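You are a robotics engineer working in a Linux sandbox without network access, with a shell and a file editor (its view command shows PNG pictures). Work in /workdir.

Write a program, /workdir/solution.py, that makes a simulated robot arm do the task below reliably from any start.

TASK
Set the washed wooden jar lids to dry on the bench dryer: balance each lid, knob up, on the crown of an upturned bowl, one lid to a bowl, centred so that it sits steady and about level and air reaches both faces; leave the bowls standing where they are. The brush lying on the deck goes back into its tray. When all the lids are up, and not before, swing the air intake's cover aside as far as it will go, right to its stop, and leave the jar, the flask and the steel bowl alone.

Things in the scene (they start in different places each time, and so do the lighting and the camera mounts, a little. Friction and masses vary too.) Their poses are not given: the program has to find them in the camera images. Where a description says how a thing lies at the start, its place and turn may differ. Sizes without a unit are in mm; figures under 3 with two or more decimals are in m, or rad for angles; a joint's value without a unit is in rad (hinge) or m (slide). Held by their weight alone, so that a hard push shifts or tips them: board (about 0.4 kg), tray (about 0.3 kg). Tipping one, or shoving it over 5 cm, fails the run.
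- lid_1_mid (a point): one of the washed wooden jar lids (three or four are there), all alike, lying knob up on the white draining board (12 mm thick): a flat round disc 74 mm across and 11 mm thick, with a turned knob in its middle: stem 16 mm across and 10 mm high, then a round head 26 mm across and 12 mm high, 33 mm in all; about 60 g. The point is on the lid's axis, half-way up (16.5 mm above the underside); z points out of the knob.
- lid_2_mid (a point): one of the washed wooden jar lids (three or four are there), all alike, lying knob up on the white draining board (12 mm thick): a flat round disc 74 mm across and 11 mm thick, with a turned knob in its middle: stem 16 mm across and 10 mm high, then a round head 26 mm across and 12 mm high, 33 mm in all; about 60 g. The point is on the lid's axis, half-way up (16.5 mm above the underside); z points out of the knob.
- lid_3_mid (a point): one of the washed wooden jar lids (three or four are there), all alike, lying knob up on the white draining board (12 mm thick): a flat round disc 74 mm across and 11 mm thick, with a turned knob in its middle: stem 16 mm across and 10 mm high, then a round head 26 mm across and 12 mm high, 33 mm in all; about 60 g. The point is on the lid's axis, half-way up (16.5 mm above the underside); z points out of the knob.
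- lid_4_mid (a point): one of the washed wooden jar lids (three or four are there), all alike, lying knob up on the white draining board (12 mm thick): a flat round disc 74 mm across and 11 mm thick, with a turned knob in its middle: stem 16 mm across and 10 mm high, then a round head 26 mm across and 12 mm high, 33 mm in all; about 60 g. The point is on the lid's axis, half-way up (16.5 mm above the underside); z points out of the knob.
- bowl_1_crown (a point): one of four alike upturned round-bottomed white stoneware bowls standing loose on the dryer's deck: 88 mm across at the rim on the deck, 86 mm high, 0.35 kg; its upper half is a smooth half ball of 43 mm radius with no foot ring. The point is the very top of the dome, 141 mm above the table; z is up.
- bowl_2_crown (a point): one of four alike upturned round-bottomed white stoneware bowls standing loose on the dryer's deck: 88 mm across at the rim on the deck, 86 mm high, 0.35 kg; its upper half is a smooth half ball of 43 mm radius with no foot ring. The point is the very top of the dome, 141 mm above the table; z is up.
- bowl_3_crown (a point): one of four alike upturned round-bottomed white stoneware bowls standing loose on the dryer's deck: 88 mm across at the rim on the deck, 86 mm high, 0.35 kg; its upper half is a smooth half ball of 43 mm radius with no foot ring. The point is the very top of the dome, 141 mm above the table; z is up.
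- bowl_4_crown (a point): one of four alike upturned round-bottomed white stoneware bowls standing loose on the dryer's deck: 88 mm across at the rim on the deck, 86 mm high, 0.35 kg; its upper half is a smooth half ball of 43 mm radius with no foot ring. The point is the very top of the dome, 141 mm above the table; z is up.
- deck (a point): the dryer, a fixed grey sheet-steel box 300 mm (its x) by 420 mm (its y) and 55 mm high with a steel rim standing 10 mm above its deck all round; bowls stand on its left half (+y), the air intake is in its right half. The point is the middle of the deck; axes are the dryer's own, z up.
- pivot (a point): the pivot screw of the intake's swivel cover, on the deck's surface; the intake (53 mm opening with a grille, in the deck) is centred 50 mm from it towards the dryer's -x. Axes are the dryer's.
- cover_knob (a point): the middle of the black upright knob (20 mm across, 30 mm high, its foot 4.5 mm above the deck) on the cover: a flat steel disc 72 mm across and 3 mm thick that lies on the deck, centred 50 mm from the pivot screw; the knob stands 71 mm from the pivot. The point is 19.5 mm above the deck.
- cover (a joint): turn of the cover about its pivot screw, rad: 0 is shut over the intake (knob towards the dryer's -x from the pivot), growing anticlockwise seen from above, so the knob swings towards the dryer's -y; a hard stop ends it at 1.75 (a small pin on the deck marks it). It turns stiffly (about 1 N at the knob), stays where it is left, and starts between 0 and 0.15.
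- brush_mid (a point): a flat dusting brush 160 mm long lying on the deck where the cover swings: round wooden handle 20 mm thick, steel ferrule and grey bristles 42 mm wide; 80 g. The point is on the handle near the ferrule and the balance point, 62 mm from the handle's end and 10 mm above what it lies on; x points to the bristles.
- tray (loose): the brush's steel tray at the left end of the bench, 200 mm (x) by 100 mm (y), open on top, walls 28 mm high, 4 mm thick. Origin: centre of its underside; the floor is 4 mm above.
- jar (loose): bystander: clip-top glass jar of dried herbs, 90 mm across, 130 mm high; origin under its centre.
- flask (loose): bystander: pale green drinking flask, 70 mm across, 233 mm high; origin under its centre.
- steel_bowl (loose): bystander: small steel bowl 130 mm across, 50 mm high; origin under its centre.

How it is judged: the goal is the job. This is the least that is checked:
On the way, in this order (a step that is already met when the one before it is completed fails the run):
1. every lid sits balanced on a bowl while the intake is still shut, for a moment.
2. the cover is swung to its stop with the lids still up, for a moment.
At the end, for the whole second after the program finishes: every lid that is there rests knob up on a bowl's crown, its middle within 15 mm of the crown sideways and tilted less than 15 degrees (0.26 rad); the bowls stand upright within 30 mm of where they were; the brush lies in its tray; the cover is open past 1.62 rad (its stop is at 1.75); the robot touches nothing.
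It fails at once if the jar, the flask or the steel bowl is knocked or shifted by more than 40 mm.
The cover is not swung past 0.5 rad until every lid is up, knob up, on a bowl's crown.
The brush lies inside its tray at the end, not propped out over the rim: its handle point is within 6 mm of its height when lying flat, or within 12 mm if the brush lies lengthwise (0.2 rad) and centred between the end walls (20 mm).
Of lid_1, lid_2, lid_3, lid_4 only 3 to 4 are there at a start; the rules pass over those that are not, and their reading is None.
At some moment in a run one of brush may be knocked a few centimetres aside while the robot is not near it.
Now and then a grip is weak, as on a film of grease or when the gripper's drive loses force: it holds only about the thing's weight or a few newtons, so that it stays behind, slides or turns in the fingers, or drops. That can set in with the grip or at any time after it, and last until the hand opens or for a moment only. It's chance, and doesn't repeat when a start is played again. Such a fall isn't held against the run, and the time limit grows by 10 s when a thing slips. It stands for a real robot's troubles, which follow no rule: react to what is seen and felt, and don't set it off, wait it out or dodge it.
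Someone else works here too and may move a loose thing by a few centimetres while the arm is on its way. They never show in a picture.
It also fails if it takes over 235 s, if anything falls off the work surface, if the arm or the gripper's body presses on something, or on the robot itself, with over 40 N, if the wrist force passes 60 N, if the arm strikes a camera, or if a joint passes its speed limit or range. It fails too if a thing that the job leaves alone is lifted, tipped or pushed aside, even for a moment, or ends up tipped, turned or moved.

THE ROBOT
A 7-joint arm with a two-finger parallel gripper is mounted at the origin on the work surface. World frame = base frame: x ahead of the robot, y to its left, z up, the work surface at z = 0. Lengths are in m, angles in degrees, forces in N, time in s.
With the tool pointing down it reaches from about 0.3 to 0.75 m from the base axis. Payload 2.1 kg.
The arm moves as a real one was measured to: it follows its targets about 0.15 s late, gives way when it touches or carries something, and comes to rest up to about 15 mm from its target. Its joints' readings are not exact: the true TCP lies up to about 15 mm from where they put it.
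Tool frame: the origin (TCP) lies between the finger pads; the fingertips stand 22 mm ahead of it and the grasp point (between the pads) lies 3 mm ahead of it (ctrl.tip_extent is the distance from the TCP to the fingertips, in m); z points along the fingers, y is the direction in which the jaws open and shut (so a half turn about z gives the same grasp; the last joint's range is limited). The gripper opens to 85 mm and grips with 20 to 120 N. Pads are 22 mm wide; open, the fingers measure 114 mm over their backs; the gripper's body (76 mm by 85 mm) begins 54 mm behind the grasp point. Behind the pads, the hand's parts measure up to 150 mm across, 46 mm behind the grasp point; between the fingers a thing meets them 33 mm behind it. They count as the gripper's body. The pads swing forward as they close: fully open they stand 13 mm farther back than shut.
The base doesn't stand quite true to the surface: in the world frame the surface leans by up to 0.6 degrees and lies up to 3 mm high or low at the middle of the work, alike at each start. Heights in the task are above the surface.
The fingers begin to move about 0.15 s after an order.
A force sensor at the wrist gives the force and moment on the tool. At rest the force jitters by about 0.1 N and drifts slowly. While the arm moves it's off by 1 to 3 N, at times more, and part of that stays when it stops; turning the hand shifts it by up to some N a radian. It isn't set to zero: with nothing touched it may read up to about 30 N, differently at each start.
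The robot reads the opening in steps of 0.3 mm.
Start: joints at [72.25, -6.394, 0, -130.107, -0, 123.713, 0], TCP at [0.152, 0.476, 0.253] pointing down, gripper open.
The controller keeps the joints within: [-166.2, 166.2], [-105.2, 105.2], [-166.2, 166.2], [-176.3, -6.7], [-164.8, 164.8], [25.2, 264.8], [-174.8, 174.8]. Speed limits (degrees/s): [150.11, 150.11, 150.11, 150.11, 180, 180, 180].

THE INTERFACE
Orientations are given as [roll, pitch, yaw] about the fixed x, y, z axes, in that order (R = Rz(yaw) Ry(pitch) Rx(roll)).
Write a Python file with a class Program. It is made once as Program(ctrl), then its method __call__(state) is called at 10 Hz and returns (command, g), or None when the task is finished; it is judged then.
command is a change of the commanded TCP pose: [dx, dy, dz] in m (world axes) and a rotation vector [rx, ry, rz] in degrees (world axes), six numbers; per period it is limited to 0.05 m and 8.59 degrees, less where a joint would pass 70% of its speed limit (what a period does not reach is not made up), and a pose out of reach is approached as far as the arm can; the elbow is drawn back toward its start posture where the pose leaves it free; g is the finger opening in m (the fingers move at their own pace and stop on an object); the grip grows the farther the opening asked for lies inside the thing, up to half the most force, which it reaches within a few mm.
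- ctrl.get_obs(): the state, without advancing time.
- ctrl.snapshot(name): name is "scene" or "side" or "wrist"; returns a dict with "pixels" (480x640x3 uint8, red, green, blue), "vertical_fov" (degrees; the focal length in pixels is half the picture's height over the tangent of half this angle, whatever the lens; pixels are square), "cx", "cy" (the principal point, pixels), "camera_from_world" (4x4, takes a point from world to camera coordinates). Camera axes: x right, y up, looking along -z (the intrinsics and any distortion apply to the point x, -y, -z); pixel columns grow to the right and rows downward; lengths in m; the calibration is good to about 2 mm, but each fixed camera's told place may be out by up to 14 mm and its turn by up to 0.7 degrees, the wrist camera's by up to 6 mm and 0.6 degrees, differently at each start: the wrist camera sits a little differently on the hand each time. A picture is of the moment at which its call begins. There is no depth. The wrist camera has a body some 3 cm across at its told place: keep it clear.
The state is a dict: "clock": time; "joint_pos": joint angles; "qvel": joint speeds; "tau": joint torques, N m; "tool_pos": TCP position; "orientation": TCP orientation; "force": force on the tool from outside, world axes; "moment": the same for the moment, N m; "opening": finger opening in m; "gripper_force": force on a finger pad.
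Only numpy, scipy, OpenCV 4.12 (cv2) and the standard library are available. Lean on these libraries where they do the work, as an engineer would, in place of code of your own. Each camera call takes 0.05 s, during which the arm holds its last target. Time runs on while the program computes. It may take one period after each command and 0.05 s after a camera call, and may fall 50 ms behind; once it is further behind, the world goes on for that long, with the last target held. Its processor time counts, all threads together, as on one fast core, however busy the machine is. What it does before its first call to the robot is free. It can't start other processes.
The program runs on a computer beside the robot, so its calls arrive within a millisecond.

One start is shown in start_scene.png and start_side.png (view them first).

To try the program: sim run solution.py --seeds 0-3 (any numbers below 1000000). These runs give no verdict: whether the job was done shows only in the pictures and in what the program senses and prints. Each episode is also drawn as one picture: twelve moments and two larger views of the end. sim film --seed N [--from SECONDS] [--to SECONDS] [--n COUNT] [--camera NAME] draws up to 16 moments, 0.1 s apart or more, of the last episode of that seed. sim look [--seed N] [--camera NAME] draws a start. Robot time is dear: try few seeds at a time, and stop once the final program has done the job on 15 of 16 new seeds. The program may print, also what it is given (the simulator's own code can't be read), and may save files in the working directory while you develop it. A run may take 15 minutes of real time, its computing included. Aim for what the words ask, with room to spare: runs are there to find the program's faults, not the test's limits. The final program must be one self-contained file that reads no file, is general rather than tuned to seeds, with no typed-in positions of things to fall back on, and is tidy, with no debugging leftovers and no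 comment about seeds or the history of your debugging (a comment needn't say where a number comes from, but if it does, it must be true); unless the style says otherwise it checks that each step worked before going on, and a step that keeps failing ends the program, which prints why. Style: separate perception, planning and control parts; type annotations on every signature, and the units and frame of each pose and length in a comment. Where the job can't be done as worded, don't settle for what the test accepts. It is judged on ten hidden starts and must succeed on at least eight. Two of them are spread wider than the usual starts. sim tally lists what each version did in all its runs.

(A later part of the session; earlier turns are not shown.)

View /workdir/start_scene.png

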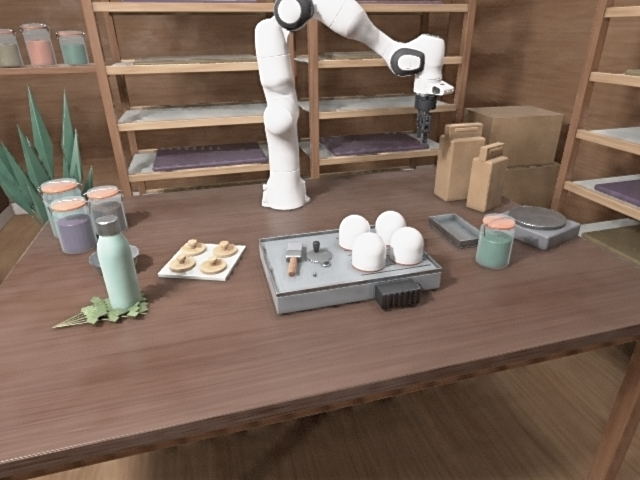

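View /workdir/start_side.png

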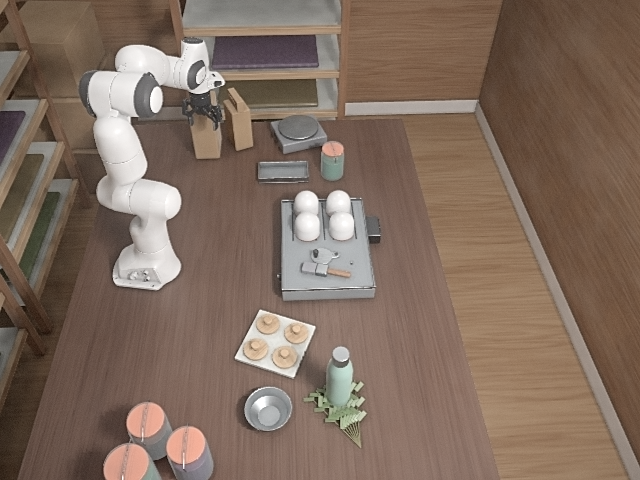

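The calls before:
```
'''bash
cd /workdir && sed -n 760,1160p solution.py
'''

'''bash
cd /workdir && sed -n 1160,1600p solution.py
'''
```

```text
    """TCP pose (m, bench frame) with the fingers pointing down and tool x at a yaw (rad)."""
    return displaced(make_pose(position, [np.pi, 0, 0]), np.zeros(3), UP * yaw)


def yaw_of(pose: Array) -> float:
    """Heading (rad, bench frame) of a pose's x axis."""
    return float(np.arctan2(pose[1, 0], pose[0, 0]))


def overhead(pose: Array) -> Array:
    """A TCP pose (m, bench frame) taken straight to travel height, or higher if the hand leans."""
    return displaced(pose, UP * (TRAVEL_Z + 0.1 * (1 + pose[2, 2]) - pose[2, 3]))


def viewpoint(target: Array, distance: float, yaw: float = 0.0, lean: ArrayLike = (0, 0, 0)) -> Array:
    """TCP pose that shows a bench point from a distance (m); lean is a rotation vector (rad)."""
    pose = displaced(hand_down(target, yaw), np.zeros(3), lean)
    pose = displaced(pose, -pose[:3, :3] @ (CAMERA_MOUNT + distance * np.array([0.07, 0, 1])))
    radius = np.hypot(*pose[:2, 3])
    pose[:2, 3] *= np.clip(radius, 0.32, 0.76) / radius
    return pose


def calibration_viewpoints(target: Array) -> list[Array]:
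    """TCP poses around a bench point (m), varied enough to tell the robot's errors apart."""
    return [viewpoint(target, 0.37, 1.2, (0, -0.35, 0)), viewpoint(target, 0.37, 0.3, (-0.3, 0, 0)),
            viewpoint(target, 0.33), viewpoint(target, 0.38, -1.2, (0.3, 0, 0))]


def cylinder_surface(centre: Array, radius: float, bottom: float, top: float) -> Array:
    """Points (m, bench frame) on the wall and top of an upright cylinder."""
    rings = [(radius, z) for z in np.arange(top, bottom, -0.012)] + [(radius / 2, top)]
    return np.vstack([at_height(centre, z) + r * spokes(24) for r, z in rings])


def bowl_surface(dome: Array) -> Array:
    """Points (m, bench frame) on a bowl with the given dome centre."""
    cap = [dome + DOME_RADIUS * (np.cos(rise) * spokes(24) + np.sin(rise) * UP)
           for rise in np.linspace(0.25, 1.4, 6)]
    return np.vstack([cylinder_surface(dome, BOWL_RADIUS, DECK_Z, DOME_Z), *cap])


def box_surface(placement: Array, size: tuple[float, float], floor_z: float, rim_z: float) -> Array:
    """Points (m, bench frame) on the walls and floor of the dryer or the tray."""
    half = np.array(size) / 2
    walls, _ = polygon_outline(half * [[1, -1], [1, 1], [-1, 1], [-1, -1]], 0.012)
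    floor = [(x, y, floor_z) for x, y in product(*(np.arange(-h, h, 0.012) for h in half))]
    return transform(placed(placement),
                     np.vstack([floor, *(walls + UP * z for z in np.arange(rim_z, 0, -0.02))]))


def room_for(grasp: Grasp, obstacles: Array) -> float:
    """Least gap of the open hand to the table and to obstacle points (m, bench frame).

    Each part's gap is a share of the gap wanted for it: 0 is a collision and 1 is ample.
    """
    pad, tip = grasp.opening / 2, fingertip_reach(grasp.width)
    parts = (  # two opposite corners (m, tool frame) and the gap wanted (m)
        ((-0.011, pad, -0.03), (0.011, pad + 0.013, tip), 0.003),  # finger
        ((-0.011, -pad - 0.013, -0.03), (0.011, -pad, tip), 0.003),  # finger
        ((-0.02, -pad - 0.02, -0.09), (0.02, pad + 0.02, -0.03), 0.03),  # inner links
        ((-0.015, -0.072, -0.09), (0.015, 0.072, -0.038), 0.03),  # outer links
        ((-0.038, -0.025, -0.16), (0.038, 0.025, -0.051), 0.03),  # round body
        ((-0.027, -0.043, -0.16), (0.027, 0.043, -0.051), 0.03),  # round body
        ((-0.095, -0.005, -0.15), (0.0, 0.05, -0.098), 0.03),  # camera
        ((-0.06, -0.07, -0.33), (0.095, 0.07, -0.16), 0.03))  # wrist
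    points = transform(np.linalg.inv(grasp.pose), obstacles)
    points = points[(np.abs(points[:, :2]).max(axis=1) < 0.125) & (points[:, 2] < 0.03)]
    room = 1.0
    for low, high, wanted in parts:
        gaps = np.linalg.norm(points - np.clip(points, low, high), axis=1)
        above_table = transform(grasp.pose, list(product(*zip(low, high))))[:, 2].min()
        room = min(room, gaps.min(initial=above_table) / wanted)
    return room


def within_reach(pose: Array) -> bool:
    """Whether the wrist's place and turn for a TCP pose (m, bench frame) suit the arm."""
    wrist = transform(pose, -UP * LINKS[-1][1])
    lean = angle_between(pose[:3, 2], -UP)
    upright = displaced(pose, np.zeros(3), unit(np.cross(pose[:3, 2], -UP)) * lean)
    turn = abs(yaw_of(upright) - np.arctan2(wrist[1], wrist[0]))
    return 0.28 + 0.06 * lean < np.hypot(*wrist[:2]) < 0.78 and turn < WRIST_RANGE - 0.9 * lean


def best_grasp(options: Sequence[tuple[float, Grasp]], obstacles: Array) -> Grasp:
    """Of (cost, grasp) options, the reachable one that best trades its cost against room."""
    best, best_merit = None, -np.inf
    for cost, grasp in sorted(options, key=lambda option: option[0]):
        if 1 - cost <= best_merit:
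            break
        room = room_for(grasp, obstacles) if within_reach(grasp.pose) else 0.0
        if room > 0.05 and room - cost > best_merit:
            best, best_merit = grasp, room - cost
    if best is None:
        raise StepFailed(f"the hand has no room to work at {np.round(options[0][1].pose[:3, 3], 3)} m")
    return best


def knob_up_grasp(lid: Lid, obstacles: Array) -> Grasp:
    """The grasp for carrying a lid: along its axis, with the pads on the head of its knob."""
    lean = unit(np.cross(UP, lid.axis)) * angle_between(UP, lid.axis)
    position = lid.centre + LID_GRIP * lid.axis
    return best_grasp([(0.1 * abs(yaw), Grasp(displaced(hand_down(position, yaw), np.zeros(3), lean),
                                              2 * LID_HEAD_RADIUS))
                       for yaw in np.radians(np.arange(-120, 121, 15))], obstacles)


def righting_grasp(lid: Lid, obstacles: Array) -> Grasp:
    """A grasp on a fallen lid (by its knob, across its disc or on its edge) that lets it be righted."""
    middle = lid.centre + lid.axis * LID_THICKNESS / 2
    holds = []  # point between the pads (m, bench frame), jaw direction, finger direction, width (m)
    for radial in ring_about(lid.axis, 24):
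        for jaws in (lid.axis, -lid.axis):
            holds.append((middle + (LID_RADIUS - 0.009) * radial, jaws, -radial, LID_THICKNESS))
        for pitch in np.radians(np.arange(-160, 161, 10)):
            fingers = Rotation.from_rotvec(radial * pitch).apply(-lid.axis)
            holds.append((middle, radial, fingers, 2 * LID_RADIUS))
            if abs(pitch) < 1.8:
                holds.append((lid.centre + lid.axis * (LID_HEIGHT - 0.006), radial, fingers,
                              2 * LID_HEAD_RADIUS))
    options = []
    for (point, jaws, fingers, width), depth in product(holds, (0.009, 0.003)):
        lean = angle_between(fingers, -UP)
        if lean < MAX_LEAN + 0.05:
            pose = make_pose(point - fingers * (fingertip_reach(width) - depth))
            pose[:3, :3] = np.column_stack([np.cross(jaws, fingers), jaws, fingers])
            askew = angle_between(-fingers, lid.axis)
            cost = 0.2 * (lean + askew) + 2 * max(0.0, askew - MAX_LEAN - 0.7) - 60 * depth
            cost += 0.15 * (width != 2 * LID_HEAD_RADIUS)
            options.append((cost, Grasp(pose, width)))
    return best_grasp(options, obstacles)


def righting_release(lid: Lid, grasp: Grasp, site: Array, obstacles: Array) -> Grasp:
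    """Where to let go of a gripped lid so that it settles knob up on a bench point (m)."""
    to_tool = np.linalg.inv(grasp.pose)
    surface, axis = transform(to_tool, lid_surface(lid)), to_tool[:3, :3] @ lid.axis
    jaw = grasp.opening / 2 + 0.013
    fingertips = [(x, y, fingertip_reach(grasp.width)) for x in (-0.011, 0.011) for y in (-jaw, jaw)]
    askew = angle_between(axis, -UP)
    options = []
    for yaw, lean in product(np.radians(np.arange(-150, 151, 15)), np.linspace(0, min(askew, MAX_LEAN), 5)):
        pose = hand_down(np.zeros(3), yaw)
        pose = displaced(pose, np.zeros(3), unit(np.cross(pose[:3, :3] @ axis, UP)) * lean)
        points = transform(pose, np.vstack([surface, fingertips]))
        pose[:3, 3] = site - at_height(points.mean(axis=0), points[:, 2].min() - 0.002)
        cost = 0.05 * abs(yaw) + 0.2 * (askew - lean) + 3 * max(0.0, askew - lean - 0.7)
        options.append((cost, Grasp(pose, grasp.width)))
    return best_grasp(options, obstacles)


def brush_grasp(brush: Brush, tip_z: float, obstacles: Array) -> Grasp:
    """The grasp across the handle near the balance point, fingertips at tip_z (m, bench frame)."""
    options = []
    for along, turn, margin in product(np.linspace(0, -0.042, 7), (0, np.pi), (JAW_MARGIN, JAW_MARGIN / 2)):
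        position = transform(placed(brush.placement, tip_z), [BRUSH_GRIP + along, 0, TIP])
        yaw = wrap(brush.placement[2] + turn)
        cost = 0.1 * abs(yaw) - 30 * along - 30 * margin
        options.append((cost, Grasp(hand_down(position, yaw), 2 * HANDLE_RADIUS, margin)))
    return best_grasp(options, obstacles[obstacles[:, 2] > brush.z + 0.005])


def drag_from_rim(brush: Brush, deck: Array) -> Array:
    """Shift (m, bench axes) that a brush on the deck needs for the fingers to fit inside the rim."""
    half, span = np.array(DECK_SIZE) / 2, HANDLE_RADIUS + JAW_MARGIN / 2 + 0.01
    fingers = np.array([local_xy(deck, transform(placed(brush.placement), [BRUSH_GRIP + x, y, 0]))
                        for x, y in product((-0.011, 0.011), (-span, span))])  # m, dryer frame
    excess = np.abs(fingers).max(axis=0) - (half - 0.005)
    if np.any(np.abs(fingers.mean(axis=0)) > half) or brush.z > DECK_RIM_Z + 0.008:
        return np.zeros(3)
    return placed(deck)[:3, :2] @ np.where(excess > 0, -np.sign(fingers.mean(axis=0)) * (excess + 0.008), 0)


def brush_release(brush: Brush, grasp: Array, tray: Array) -> Array:
    """TCP pose (m, bench frame) that lays a brush, gripped at a TCP pose, along the tray's middle."""
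    in_brush = np.linalg.inv(placed(brush.placement, brush.z)) @ grasp
    options = [placed(tray + UP * turn, TRAY_FLOOR_Z + HANDLE_RADIUS) @ in_brush for turn in (0, np.pi)]
    return min(options, key=lambda pose: abs(yaw_of(pose)))


def brush_is_stowed(brush: Brush, tray: Array) -> bool:
    """Whether the brush lies low and with both ends inside the tray (a placement)."""
    ends = transform(placed(brush.placement), [[-BRUSH_LENGTH / 2, 0, 0], [BRUSH_LENGTH / 2, 0, 0]])
    inside = np.all(np.abs([local_xy(tray, end) for end in ends]) < np.array(TRAY_SIZE) / 2)
    return bool(inside and brush.z < TRAY_FLOOR_Z + HANDLE_RADIUS + 0.006)


def cover_angle(cover: Array, deck: Array) -> float:
    """How far (rad) the cover stands open, from its placement and the deck's."""
    return wrap(cover[2] - deck[2] - np.pi)


def cover_grasp(cover: Array, obstacles: Array) -> Grasp:
    """The grasp on the upper half of the cover's knob that leaves the wrist room to turn."""
    position = transform(placed(cover), [KNOB_ARM, 0, KNOB_TOP_Z - 0.017 + TIP])
    return best_grasp([(0.1 * abs(yaw - 0.5), Grasp(hand_down(position, yaw), 2 * KNOB_RADIUS))
                       for yaw in np.radians(np.arange(0, 111, 5))], obstacles)


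def swung(pose: Array, cover: Array, angle: float) -> Array:
    """A TCP pose (m, bench frame) carried round the cover's pivot by an angle (rad)."""
    pivot = at_height(cover, 0.0)
    return make_pose(pivot, UP * angle) @ make_pose(-pivot) @ pose


def swing_room(grasp: Array, cover: Array) -> float:
    """How far (rad) the wrist can follow the cover from a grasp (TCP pose, bench frame)."""
    bearing = np.arctan2(cover[1] - KNOB_ARM, cover[0])
    return bearing + WRIST_RANGE - yaw_of(grasp)


# ======================================================================================
# Control
# ======================================================================================

class Arm:
    """Moves the calibrated TCP along paths in the bench frame, trimming out sag and friction."""

    def __init__(self, state: dict[str, Any]) -> None:
        self.state = state
        self.calibration = Calibration()
        self.jaws = float(state["opening"])  # opening asked for (m)
        self.goal = self.pose  # TCP pose wanted now (m, bench frame)
        self._commanded = self.pose  # TCP pose that the robot has been sent to (m, base frame)
        self._goals = deque([self.goal] * 3, maxlen=3)  # the arm lags these by 1.5 periods
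        self._load: Optional[float] = None  # width (m) of the gripped thing
        self._trim = np.zeros(6)  # integral action (m and rad, bench axes)
        self._forces = deque([state["force"]], maxlen=20)  # recent wrist forces (N, base axes)

    @property
    def pose(self) -> Array:
        """Measured TCP pose (m, bench frame)."""
        return self.calibration.tool_pose(np.radians(self.state["joint_pos"]))

    @property
    def push(self) -> Array:
        """Force (N, base axes) that has lately come onto the tool; free of the sensor's bias."""
        return self.state["force"] - np.median(self._forces, axis=0)

    def recalibrate(self, calibration: Calibration) -> None:
        """Adopt a calibration without moving."""
        before = self.pose
        self.calibration = calibration
        self.goal = self.pose @ np.linalg.inv(before) @ self.goal
        self._goals.extend([self.goal] * 3)

    @property
    def holding(self) -> bool:
        """Whether the thing last gripped is still between the pads."""
        return self._load is not None and -0.007 < self.state["opening"] - self._load < 0.006

    def _just_dropped(self) -> bool:
        """True once, when the gripped thing has left the fingers."""
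        if self._load is None or self.holding:
            return False
        self._load = None
        return True

    def step(self, goal: Array, trim: bool = True) -> Command:
        """The command that heads for a TCP pose (m, bench frame); trim only out of contact."""
        pose = self.pose
        if trim:
            lag = (pose_change(pose, self._goals[0]) + pose_change(pose, self._goals[1])) / 2
            pace = pose_change(self._goals[0], goal)
            if np.linalg.norm(pace[:3]) < 0.02 and np.linalg.norm(pace[3:]) < 0.06:
                self._trim += np.r_[0.3 * np.clip(lag[:3], -0.005, 0.005),
                                    0.3 * np.clip(lag[3:], -0.02, 0.02)]
                limit = np.repeat([0.025, 0.06], 3)
                self._trim = np.clip(self._trim, -limit, limit)
        offset = self._trim + pose_change(pose, forward_kinematics(np.radians(self.state["joint_pos"])))
        target = displaced(goal, offset[:3], offset[3:])
        change = pose_change(self._commanded, target)
        self.goal, self._commanded = goal, target
        self._goals.append(goal)
        self._forces.append(self.state["force"])
        return np.r_[change[:3], np.degrees(change[3:])], self.jaws

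    def wait(self, seconds: float, trim: bool = True) -> Steps:
        for _ in range(round(seconds / PERIOD)):
            yield self.step(self.goal, trim)

    def move(self, goal: Array, speed: float = 0.25) -> Steps:
        """Go straight to a TCP pose (m, bench frame) at a mean speed (m/s).

        Returns False if the way was blocked or the load fell.
        """
        start, change = self.goal, pose_change(self.goal, goal)
        length, turn = np.linalg.norm(change[:3]), np.linalg.norm(change[3:])
        count = int(max(length / speed, turn / 0.8, 2.6 * np.sqrt(length)) / PERIOD) + 1
        for phase in np.arange(1, count + 1) / count:
            if self._just_dropped():
                return False
            part = change * phase ** 2 * (3 - 2 * phase)
            yield self.step(displaced(start, part[:3], part[3:]))
            if self.push @ unit(change[:3]) < -12:
                yield self.step(displaced(self.pose, -0.005 * unit(change[:3])), trim=False)
                yield from self.wait(0.3, trim=False)
                return False
        return True

    def travel(self, goal: Array) -> Steps:
        """Rise to travel height, then cross to a TCP pose (m, bench frame); False if cut short."""
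        if self.goal[2, 3] < TRAVEL_Z - 0.01 and not (yield from self.move(overhead(self.goal))):
            return False
        return (yield from self.move(goal))

    def settle(self) -> Steps:
        """Let the arm catch up; if it stays far off, start afresh from where it is and return False."""
        yield from self.wait(0.3)
        for _ in range(8):
            yield self.step(self.goal)
            error = pose_change(self.pose, self.goal)
            if np.linalg.norm(error[:3]) < 0.015 and np.linalg.norm(error[3:]) < 0.08:
                return True
        self.goal, self._trim = self.pose, np.zeros(6)
        self._goals.extend([self.goal] * 3)
        self._commanded = forward_kinematics(np.radians(self.state["joint_pos"]))
        return False

    def approach(self, goal: Array, touch: float, tolerance: float = 0.002, overrun: float = 0.0) -> Steps:
        """Close in on a TCP pose (m, bench frame), ever slower, until a force of touch (N) is felt.

        The last millimetres wait for the sideways error to be within tolerance (m), and the hand
        may overrun (m) the goal. Returns how far short of the goal (m) the hand stopped.
        """
        start, change = self.goal, pose_change(self.goal, goal)
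        length, direction = np.linalg.norm(change[:3]), unit(change[:3])
        done, speed, patience = 0.0, 0.0, 10
        while done < length + overrun and not self._just_dropped():
            speed = min(speed + 0.025, np.clip(1.5 * (length - done), 0.009, 0.05))
            aside = np.linalg.norm(np.cross(pose_change(self.pose, goal)[:3], direction))
            if 0 < length - done < 0.004 and aside > tolerance and patience > 0:
                speed, patience = 0.003, patience - 1
            done = min(done + speed * PERIOD, length + overrun)
            yield self.step(displaced(start, direction * done, change[3:] * min(1, 2 * done / length)))
            if -self.push @ direction > touch + 60 * speed:
                ahead = pose_change(self.pose, self.goal)[:3] @ direction
                yield self.step(displaced(self.goal, -ahead * direction), trim=False)
                break
        return float(pose_change(self.goal, goal)[:3] @ direction)

    def set_jaws(self, opening: float) -> Steps:
        """Ask for a finger opening (m) and wait until the fingers stand still."""
        self.jaws, self._load = opening, None
        yield from self.wait(0.3, trim=False)
        for _ in range(15):
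            before = self.state["opening"]
            yield self.step(self.goal, trim=False)
            if abs(self.state["opening"] - before) < 0.0004:
                return

    def grip(self, width: float) -> Steps:
        """Close on a thing of the given width (m); True if it is between the pads."""
        yield from self.set_jaws(max(width - 0.012, 0.0))
        self._load = width
        return self.holding


# ======================================================================================
# The job: each step looks, acts, and checks the result
# ======================================================================================

class Job:
    """What is known of the scene, and the steps that change it."""

    def __init__(self, ctrl: Any, arm: Arm) -> None:
        self.ctrl, self.arm = ctrl, arm
        self.deck = self.tray = self.cover = np.full(3, np.nan)  # placements, set by the survey
        self.brush = Brush(np.full(3, np.nan), np.nan)  # as last seen
        self.bowls: list[Array] = []  # dome centres (m, bench frame), in the order they are filled
        self.capped: set[int] = set()  # indices of the bowls that carry a lid
        self.waiting: list[Array] = []  # undersides of the lids not yet touched (m, bench frame)
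        self.lid_count = 0
        self.doubted = np.full(3, np.nan)  # where a last look called off a grasp (m, bench frame)
        self.bystanders: list[Array] = []  # surface points (m, bench frame)

    def run(self) -> Steps:
        yield from self.survey()
        yield from self.stow_brush(self.on_deck(0, -DECK_SIZE[1] / 4))
        yield from self.set_lids()
        yield from self.open_cover()
        yield from self.stow_brush(self.tray)
        yield from self.set_lids()
        print(f"Done: {self.lid_count} lids are up, the brush is in its tray, the cover is at its stop.")

    def snap(self) -> View:
        return View(take_picture(self.ctrl), self.arm.calibration)

    def look_from(self, pose: Array) -> Steps:
        """Go to a TCP pose (m, bench frame) and return the view from it."""
        for _ in range(3):
            if (yield from self.arm.travel(pose)) and (yield from self.arm.settle()):
                return self.snap()
        raise StepFailed(f"the arm cannot get to {np.round(pose[:3, 3], 3)} m")

    def look_at(self, target: Array, yaw: float = 0.0) -> Steps:
        """Return a view of a bench point (m) from above travel height."""
        return (yield from self.look_from(viewpoint(target, 0.4 - target[2], yaw)))

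    def on_deck(self, x: float, y: float) -> Array:
```

```text
    def on_deck(self, x: float, y: float) -> Array:
        """The bench point (m) of a place on the deck, given in the dryer's frame (m)."""
        return transform(placed(self.deck, DECK_Z), [x, y, 0])

    def from_pivot(self, offset: ArrayLike) -> Array:
        """The bench point (m) at an offset (m, dryer axes) from the cover's pivot."""
        return transform(placed(np.r_[self.cover[:2], self.deck[2]], DECK_Z), offset)

    def floor_z(self, point: Array) -> float:
        """Height (m, bench frame) of the deck, tray or table under a bench point."""
        for placement, size, z in ((self.deck, DECK_SIZE, DECK_Z), (self.tray, TRAY_SIZE, TRAY_FLOOR_Z)):
            if np.all(np.abs(local_xy(placement, point)) < np.array(size) / 2):
                return z
        return 0.0

    def known_lids(self) -> list[Array]:
        """Surface points (m, bench frame) of each lid that is up or still waits on the board."""
        crowns = [at_height(self.bowls[index], CROWN_Z) for index in self.capped]
        return [lid_surface(Lid(centre, UP)) for centre in crowns + self.waiting]

    def obstacles(self, with_cover: bool = True) -> Array:
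        """Surface points (m, bench frame) that the hand has to keep clear of."""
        bodies = [box_surface(self.deck, DECK_SIZE, DECK_Z, DECK_RIM_Z),
                  box_surface(self.tray, TRAY_SIZE, TRAY_FLOOR_Z, TRAY_RIM_Z),
                  cylinder_surface(np.zeros(3), BASE_RADIUS, 0.0, 0.4),
                  *map(bowl_surface, self.bowls), *self.known_lids(), *self.bystanders]
        if with_cover:
            knob = transform(placed(self.cover), [KNOB_ARM, 0, 0])
            bodies += [cylinder_surface(knob, KNOB_RADIUS, DECK_Z, KNOB_TOP_Z),
                       cylinder_surface(self.from_pivot(STOP_PIN), STOP_PIN_RADIUS, DECK_Z, STOP_PIN_Z)]
        return np.vstack(bodies)

    # ---- Survey ----

    def locate_deck(self, view: View) -> None:
        deck = find_steel_box(view, DECK_SIZE, DECK_RIM_Z, lambda points: points[..., 0] > 0)
        if deck is None:
            raise StepFailed("the dryer is not to be seen")
        self.deck = deck

    def locate_tray(self, view: View, clear: Optional[Array] = None) -> bool:
        """Update the tray's placement if the view shows it: left of the dryer, near its last place."""
        def allowed(points: Array) -> Array:
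            left = transform(np.linalg.inv(placed(self.deck)), points)[..., 1] > DECK_SIZE[1] / 2
            return left & ~(np.linalg.norm(points[..., :2] - self.tray[:2], axis=2) > 0.08)

        tray = find_steel_box(view, TRAY_SIZE, TRAY_RIM_Z, allowed, clear)
        if tray is not None:
            self.tray = tray
        return tray is not None

    def locate_bowls(self, view: View) -> set[int]:
        """Update the bare bowls that the view shows, and return their indices."""
        seen = set()
        for bowl in find_bowls(view, self.deck):
            gaps = [flat_distance(bowl, known) for known in self.bowls]
            if min(gaps) < 0.06:
                seen.add(int(np.argmin(gaps)))
                self.bowls[int(np.argmin(gaps))] = bowl
        return seen

    def survey(self) -> Steps:
        """Look over the bench, calibrate on the bowls and lids, and locate everything."""
        left = yield from self.look_from(hand_down(SEARCH_LEFT))
        middle = yield from self.look_from(hand_down(SEARCH_MIDDLE))
        self.locate_deck(middle)
        bowls = find_bowls(middle, self.deck)
        if not bowls:
            raise StepFailed("no bowl is to be seen on the dryer")
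        around = []
        for pose in calibration_viewpoints(np.mean(bowls, axis=0)):
            around.append((yield from self.look_from(pose)))
        right = yield from self.look_from(hand_down(SEARCH_RIGHT))
        lids = find_level_lids(right, BOARD_Z)
        if not lids:
            raise StepFailed("no lid is to be seen on the board")
        board = yield from self.look_at(np.mean(lids, axis=0), 0.6)
        calibration, error = calibrate(
            [(view, find_bowls(view, self.deck)) for view in (middle, *around, left)]
            + [(view, find_level_lids(view, BOARD_Z)) for view in (board, right, middle)])
        if error > 0.6:
            raise StepFailed(f"the calibration leaves an error of {error:.1f} pixels")
        self.arm.recalibrate(calibration)
        self.map_bench(*(View(view.picture, calibration) for view in (left, middle, right, board, *around)))
        intake_half = self.on_deck(0, -DECK_SIZE[1] / 4)
        for yaw in (0.0, 0.8):
            view = yield from self.look_at(intake_half, yaw)
            cover = find_cover(view, intake_half, 0.11, self.deck[2] + np.pi + np.linspace(0, 0.21, 4))
            if cover is not None:
                self.cover = cover
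                return
        raise StepFailed("the intake's cover is not to be seen")

    def map_bench(self, left: View, middle: View, right: View, board: View, *around: View) -> None:
        """Locate the dryer, tray, lids, bowls and bystanders in the survey's calibrated views."""
        self.locate_deck(middle)
        if not any(self.locate_tray(view) for view in (left, middle, *around)):
            raise StepFailed("the tray is not to be seen")
        self.waiting = distinct(lid for view in (board, right) for lid in find_level_lids(view, BOARD_Z))
        self.bowls = distinct(bowl for view in (*around, middle) for bowl in find_bowls(view, self.deck))
        self.lid_count = len(self.waiting)
        if not 3 <= self.lid_count <= len(self.bowls):
            raise StepFailed(f"{self.lid_count} lids and {len(self.bowls)} bowls were found")
        source = np.mean(self.waiting, axis=0)
        self.bowls.sort(key=lambda bowl: -flat_distance(bowl, source))
        for feet, (radius, height) in (
                (find_green_cylinder((right, board), source, FLASK_SIZE), FLASK_SIZE),
                (find_green_cylinder((left, middle, *around), self.tray, JAR_SIZE), JAR_SIZE),
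                (find_steel_bowl(right, source), STEEL_BOWL_SIZE)):
            self.bystanders += [cylinder_surface(foot, radius + 0.005, 0.0, height) for foot in feet]

    # ---- Picking up and letting go ----

    def pick(self, grasp: Grasp, still_there: Callable[[View], bool] = lambda view: True) -> Steps:
        """Take a last look from just short of a grasp, then grip; True if the thing is held."""
        arm = self.arm
        arm.jaws = grasp.opening
        standoff = grasp.pose @ make_pose(-UP * 0.032)
        if not ((yield from arm.travel(overhead(standoff))) and (yield from arm.move(standoff))
                and (yield from arm.settle())):
            return False
        confirmed = flat_distance(grasp.pose[:3, 3], self.doubted) < 0.004  # seen here twice from above
        if not (confirmed or still_there(self.snap())):
            self.doubted = grasp.pose[:3, 3]
            return False
        short = yield from arm.approach(grasp.pose, touch=4.0)
        if short > 0.0005:
            yield from arm.move(arm.goal @ make_pose(-UP * 0.002))
        if short < 0.009 and (yield from arm.grip(grasp.width)):
            return True
        yield from self.let_go(grasp)
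        return False

    def let_go(self, grasp: Grasp) -> Steps:
        """Open the fingers and draw them back gently."""
        yield from self.arm.set_jaws(grasp.opening)
        yield from self.arm.move(self.arm.goal @ make_pose(-UP * 0.028), 0.05)

    # ---- Brush ----

    def locate_brush(self, expected: Array) -> Steps:
        """Find the brush, looking first around a bench point (m) and then farther afield."""
        for place in (expected, self.tray, (self.deck + self.tray) / 2, self.cover,
                      self.on_deck(-0.12, -0.1), self.on_deck(0.12, -0.1)):
            target = at_height(place, self.floor_z(place))
            view = yield from self.look_from(viewpoint(target, 0.39))
            if flat_distance(target, self.tray) < 0.15:
                self.locate_tray(view)
            brush = find_brush(view, target, self.floor_z)
            if brush is not None:
                self.brush = brush
                return
        raise StepFailed("the brush is not to be seen")

    def stow_brush(self, expected: Array) -> Steps:
        """See to it that the brush, expected near a bench point (m), lies in its tray."""
        for _ in range(7):
            yield from self.locate_brush(expected)
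            if brush_is_stowed(self.brush, self.tray):
                return
            yield from self.carry_brush()
            expected = self.arm.pose[:3, 3]
        raise StepFailed("the brush could not be laid in its tray")

    def carry_brush(self) -> Steps:
        """One try at taking the brush to the tray; it ends wherever the brush is lost."""
        arm, brush = self.arm, self.brush
        drag = drag_from_rim(brush, self.deck)
        tip_z = DECK_RIM_Z if drag.any() else brush.z - HANDLE_RADIUS + 0.003
        grasp = brush_grasp(brush, tip_z, self.obstacles())
        if not (yield from self.pick(grasp, lambda view: handle_is_at(view, brush))):
            return
        if drag.any():  # a grip from above the rim is too shallow to carry with
            yield from arm.move(displaced(arm.goal, drag), 0.025)
            yield from self.let_go(grasp)
            return
        body = transform(np.linalg.inv(grasp.pose) @ placed(brush.placement, brush.z),
                         brush_outline()[0])  # m, tool frame
        release = brush_release(brush, grasp.pose, self.tray)
        if not (yield from arm.travel(overhead(release))):
            return
        for height in (0.085, 0.04):
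            yield from arm.settle()
            view = self.snap()
            self.locate_tray(view, view.clear * view.outside(transform(view.tool, body)))
            release = brush_release(brush, grasp.pose, self.tray)
            if not (yield from arm.move(displaced(release, UP * height))):
                break
        else:
            yield from arm.approach(release, touch=2.5, overrun=0.003)
        yield from self.let_go(grasp)

    # ---- Lids ----

    def set_lids(self) -> Steps:
        """See to it that every lid is balanced on a bowl of its own."""
        last_held = self.arm.pose[:3, 3]  # m, bench frame
        at_bowls = bool(self.capped)
        for _ in range(self.lid_count + 10):
            askew = (yield from self.inspect_bowls()) if at_bowls else None
            if askew is None and len(self.capped) >= self.lid_count:
                return
            if askew is not None:
                yield from self.carry_lid(askew)
            elif len(self.capped) + len(self.waiting) < self.lid_count:
                yield from self.recover_lid(last_held)
            else:
                yield from self.take_from_board()
            last_held = self.arm.pose[:3, 3]
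            at_bowls = any(flat_distance(last_held, bowl) < 0.15 for bowl in self.bowls)
        raise StepFailed(f"only {len(self.capped)} of {self.lid_count} lids could be balanced")

    def take_from_board(self) -> Steps:
        """Look afresh at the lids that wait on the board, and carry the one nearest the dryer."""
        view = yield from self.look_at(np.mean(self.waiting, axis=0))
        self.waiting = sorted(find_level_lids(view, BOARD_Z), key=lambda lid: flat_distance(lid, self.deck))
        self.lid_count = max(self.lid_count, len(self.capped) + len(self.waiting))
        if self.waiting:
            yield from self.carry_lid(Lid(self.waiting.pop(0), UP))

    def recover_lid(self, near: Array) -> Steps:
        """Find a lid gone astray near a bench point (m); carry it if it lies flat, else right it."""
        lid = yield from self.locate_stray_lid(near)
        floor = min((self.floor_z(lid.centre), BOARD_Z, CROWN_Z), key=lambda z: abs(z - lid.centre[2]))
        flat = angle_between(lid.axis, UP) < 0.11 and abs(lid.centre[2] - floor) < 0.005
        if flat and within_reach(hand_down(lid.centre)):
            yield from self.carry_lid(Lid(at_height(lid.centre, floor), UP))
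            return
        grasp = righting_grasp(lid, self.obstacles())
        if (yield from self.pick(grasp)):
            yield from self.set_down(lid, grasp)

    def inspect_bowls(self) -> Steps:
        """Note which bowls carry a lid; return one that sits off centre (not counted), or None."""
        view = yield from self.look_from(viewpoint(np.mean(self.bowls, axis=0), 0.36))
        self.locate_bowls(view)
        lids = {index: centre for centre in find_level_lids(view, CROWN_Z)
                for index, bowl in enumerate(self.bowls) if flat_distance(centre, bowl) < 0.02}
        self.capped = set(lids)
        for index, centre in lids.items():
            if flat_distance(centre, self.bowls[index]) > CENTRED:
                self.capped.remove(index)
                return Lid(centre, unit(centre - self.bowls[index]))
        return None

    def locate_stray_lid(self, near: Array) -> Steps:
        """Return a lid that fell or was moved, looking first around a bench point (m)."""
        known = self.known_lids() + [transform(placed(self.brush.placement, self.brush.z),
                                               brush_outline()[0])]

        def spots(view: View, around: Array) -> list[Array]:
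            found = [spot for spot in lid_spots(view, DECK_Z, known) if 0.15 < np.hypot(*spot[:2]) < 0.82]
            return sorted(found, key=lambda spot: flat_distance(spot, around))

        tried: list[Array] = []
        for pose in (viewpoint(at_height(near, 0.0), 0.48),
                     *map(hand_down, (SEARCH_MIDDLE, SEARCH_LEFT, SEARCH_RIGHT))):
            for spot in spots((yield from self.look_from(pose)), near)[:2]:
                if any(flat_distance(spot, other) < 0.06 for other in tried):
                    continue
                tried.append(spot)
                above = yield from self.look_at(spot)
                for better in spots(above, spot)[:1]:
                    views = [above]
                    for side in (-0.07, 0.07):
                        views.append((yield from self.look_at(better + [0, side, 0])))
                    lid = find_lid(views, better)
                    if lid is not None:
                        return lid
        raise StepFailed("a lid has gone astray and is not to be seen")

    def set_down(self, lid: Lid, grasp: Grasp) -> Steps:
        """Lay a gripped lid knob up on the free corner of the deck, to be gripped afresh."""
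        arm = self.arm
        site = self.on_deck(2 * LID_RADIUS - DECK_SIZE[0] / 2, 0.065 - DECK_SIZE[1] / 2)
        release = righting_release(lid, grasp, site, self.obstacles()).pose
        if ((yield from arm.travel(hand_down(at_height(site, TRAVEL_Z + 0.05))))
                and (yield from arm.move(overhead(release)))
                and (yield from arm.move(displaced(release, UP * 0.03)))):
            yield from arm.approach(release, touch=2.5, overrun=0.006)
        yield from self.let_go(grasp)

    def carry_lid(self, lid: Lid) -> Steps:
        """One try at balancing a knob-up lid on the next bare bowl; it ends where the lid is let go."""
        arm = self.arm
        grasp = knob_up_grasp(lid, self.obstacles())

        def still_there(view: View) -> bool:
            fit = fit_level_lid(view, lid.centre)
            return fit.good(0.2, 0.4) and flat_distance(fit.params, lid.centre) < 0.004

        if not (yield from self.pick(grasp, still_there)):
            return
        for index in sorted(set(range(len(self.bowls))) - self.capped):
            if not (yield from arm.travel(overhead(viewpoint(self.bowls[index], 0.2)))):
                break
            yield from arm.settle()
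            view = self.snap()
            in_hand = lid_in_hand(view)
            if in_hand is None:
                break
            if index in self.locate_bowls(view):
                release = hand_down(at_height(self.bowls[index], CROWN_Z)) @ np.linalg.inv(in_hand)
                if not (yield from arm.move(overhead(release))):
                    break
                yield from arm.approach(release, touch=1.5, tolerance=0.001, overrun=0.008)
                yield from self.let_go(grasp)
                return
        if arm.holding:
            yield from self.set_down(lid, grasp)

    # ---- Cover ----

    def open_cover(self) -> Steps:
        """Swing the cover to its stop, in as many strokes as the wrist needs."""
        pressed, yaw = False, 1.2
        for _ in range(7):
            view = yield from self.look_at(self.from_pivot([-0.03, -0.04, 0]), yaw)
            cover = find_cover(view, self.cover, 0.005, self.deck[2] + np.pi + np.arange(-0.1, 1.9, 0.04))
            if cover is None:
                yaw -= 0.4
                continue
            self.cover = cover
            left = COVER_STOP - cover_angle(cover, self.deck)
            if pressed and left < 0.04:
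                return
            pressed = yield from self.swing_cover(left)
        raise StepFailed("the cover could not be swung to its stop")

    def swing_cover(self, left: float) -> Steps:
        """One stroke toward the stop, which is left (rad) away; True if it went on into the stop."""
        arm = self.arm
        grasp = cover_grasp(self.cover, self.obstacles(with_cover=False))
        if not (yield from self.pick(grasp)):
            return False
        end = min(left + 0.17, swing_room(grasp.pose, self.cover))  # the arm lags and gives way
        angle, blocked = 0.0, False
        while angle < end and arm.holding and not blocked:
            near_stop = angle > left - 0.05
            angle += PERIOD * (0.15 if near_stop else min(0.55, 0.2 + 3 * angle))
            yield arm.step(swung(grasp.pose, self.cover, angle), trim=False)
            onward = unit(np.cross(UP, arm.pose[:3, 3] - at_height(self.cover, 0.0)))
            blocked = -arm.push @ onward > (8.0 if near_stop else 15.0)
        yield arm.step(swung(grasp.pose, self.cover, min(angle, left + 0.02)), trim=False)
        yield from self.let_go(grasp)
        return angle > left


class Program:
    """Runs the job, one command a period."""

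    def __init__(self, ctrl: Any) -> None:
        cv2.setNumThreads(1)
        self.arm = Arm(ctrl.get_obs())
        self.steps = Job(ctrl, self.arm).run()

    def __call__(self, state: dict[str, Any]) -> Optional[Command]:
        self.arm.state = state
        try:
            return next(self.steps, None)
        except StepFailed as reason:
            print(f"Stopped: {reason}.")
            return None
```

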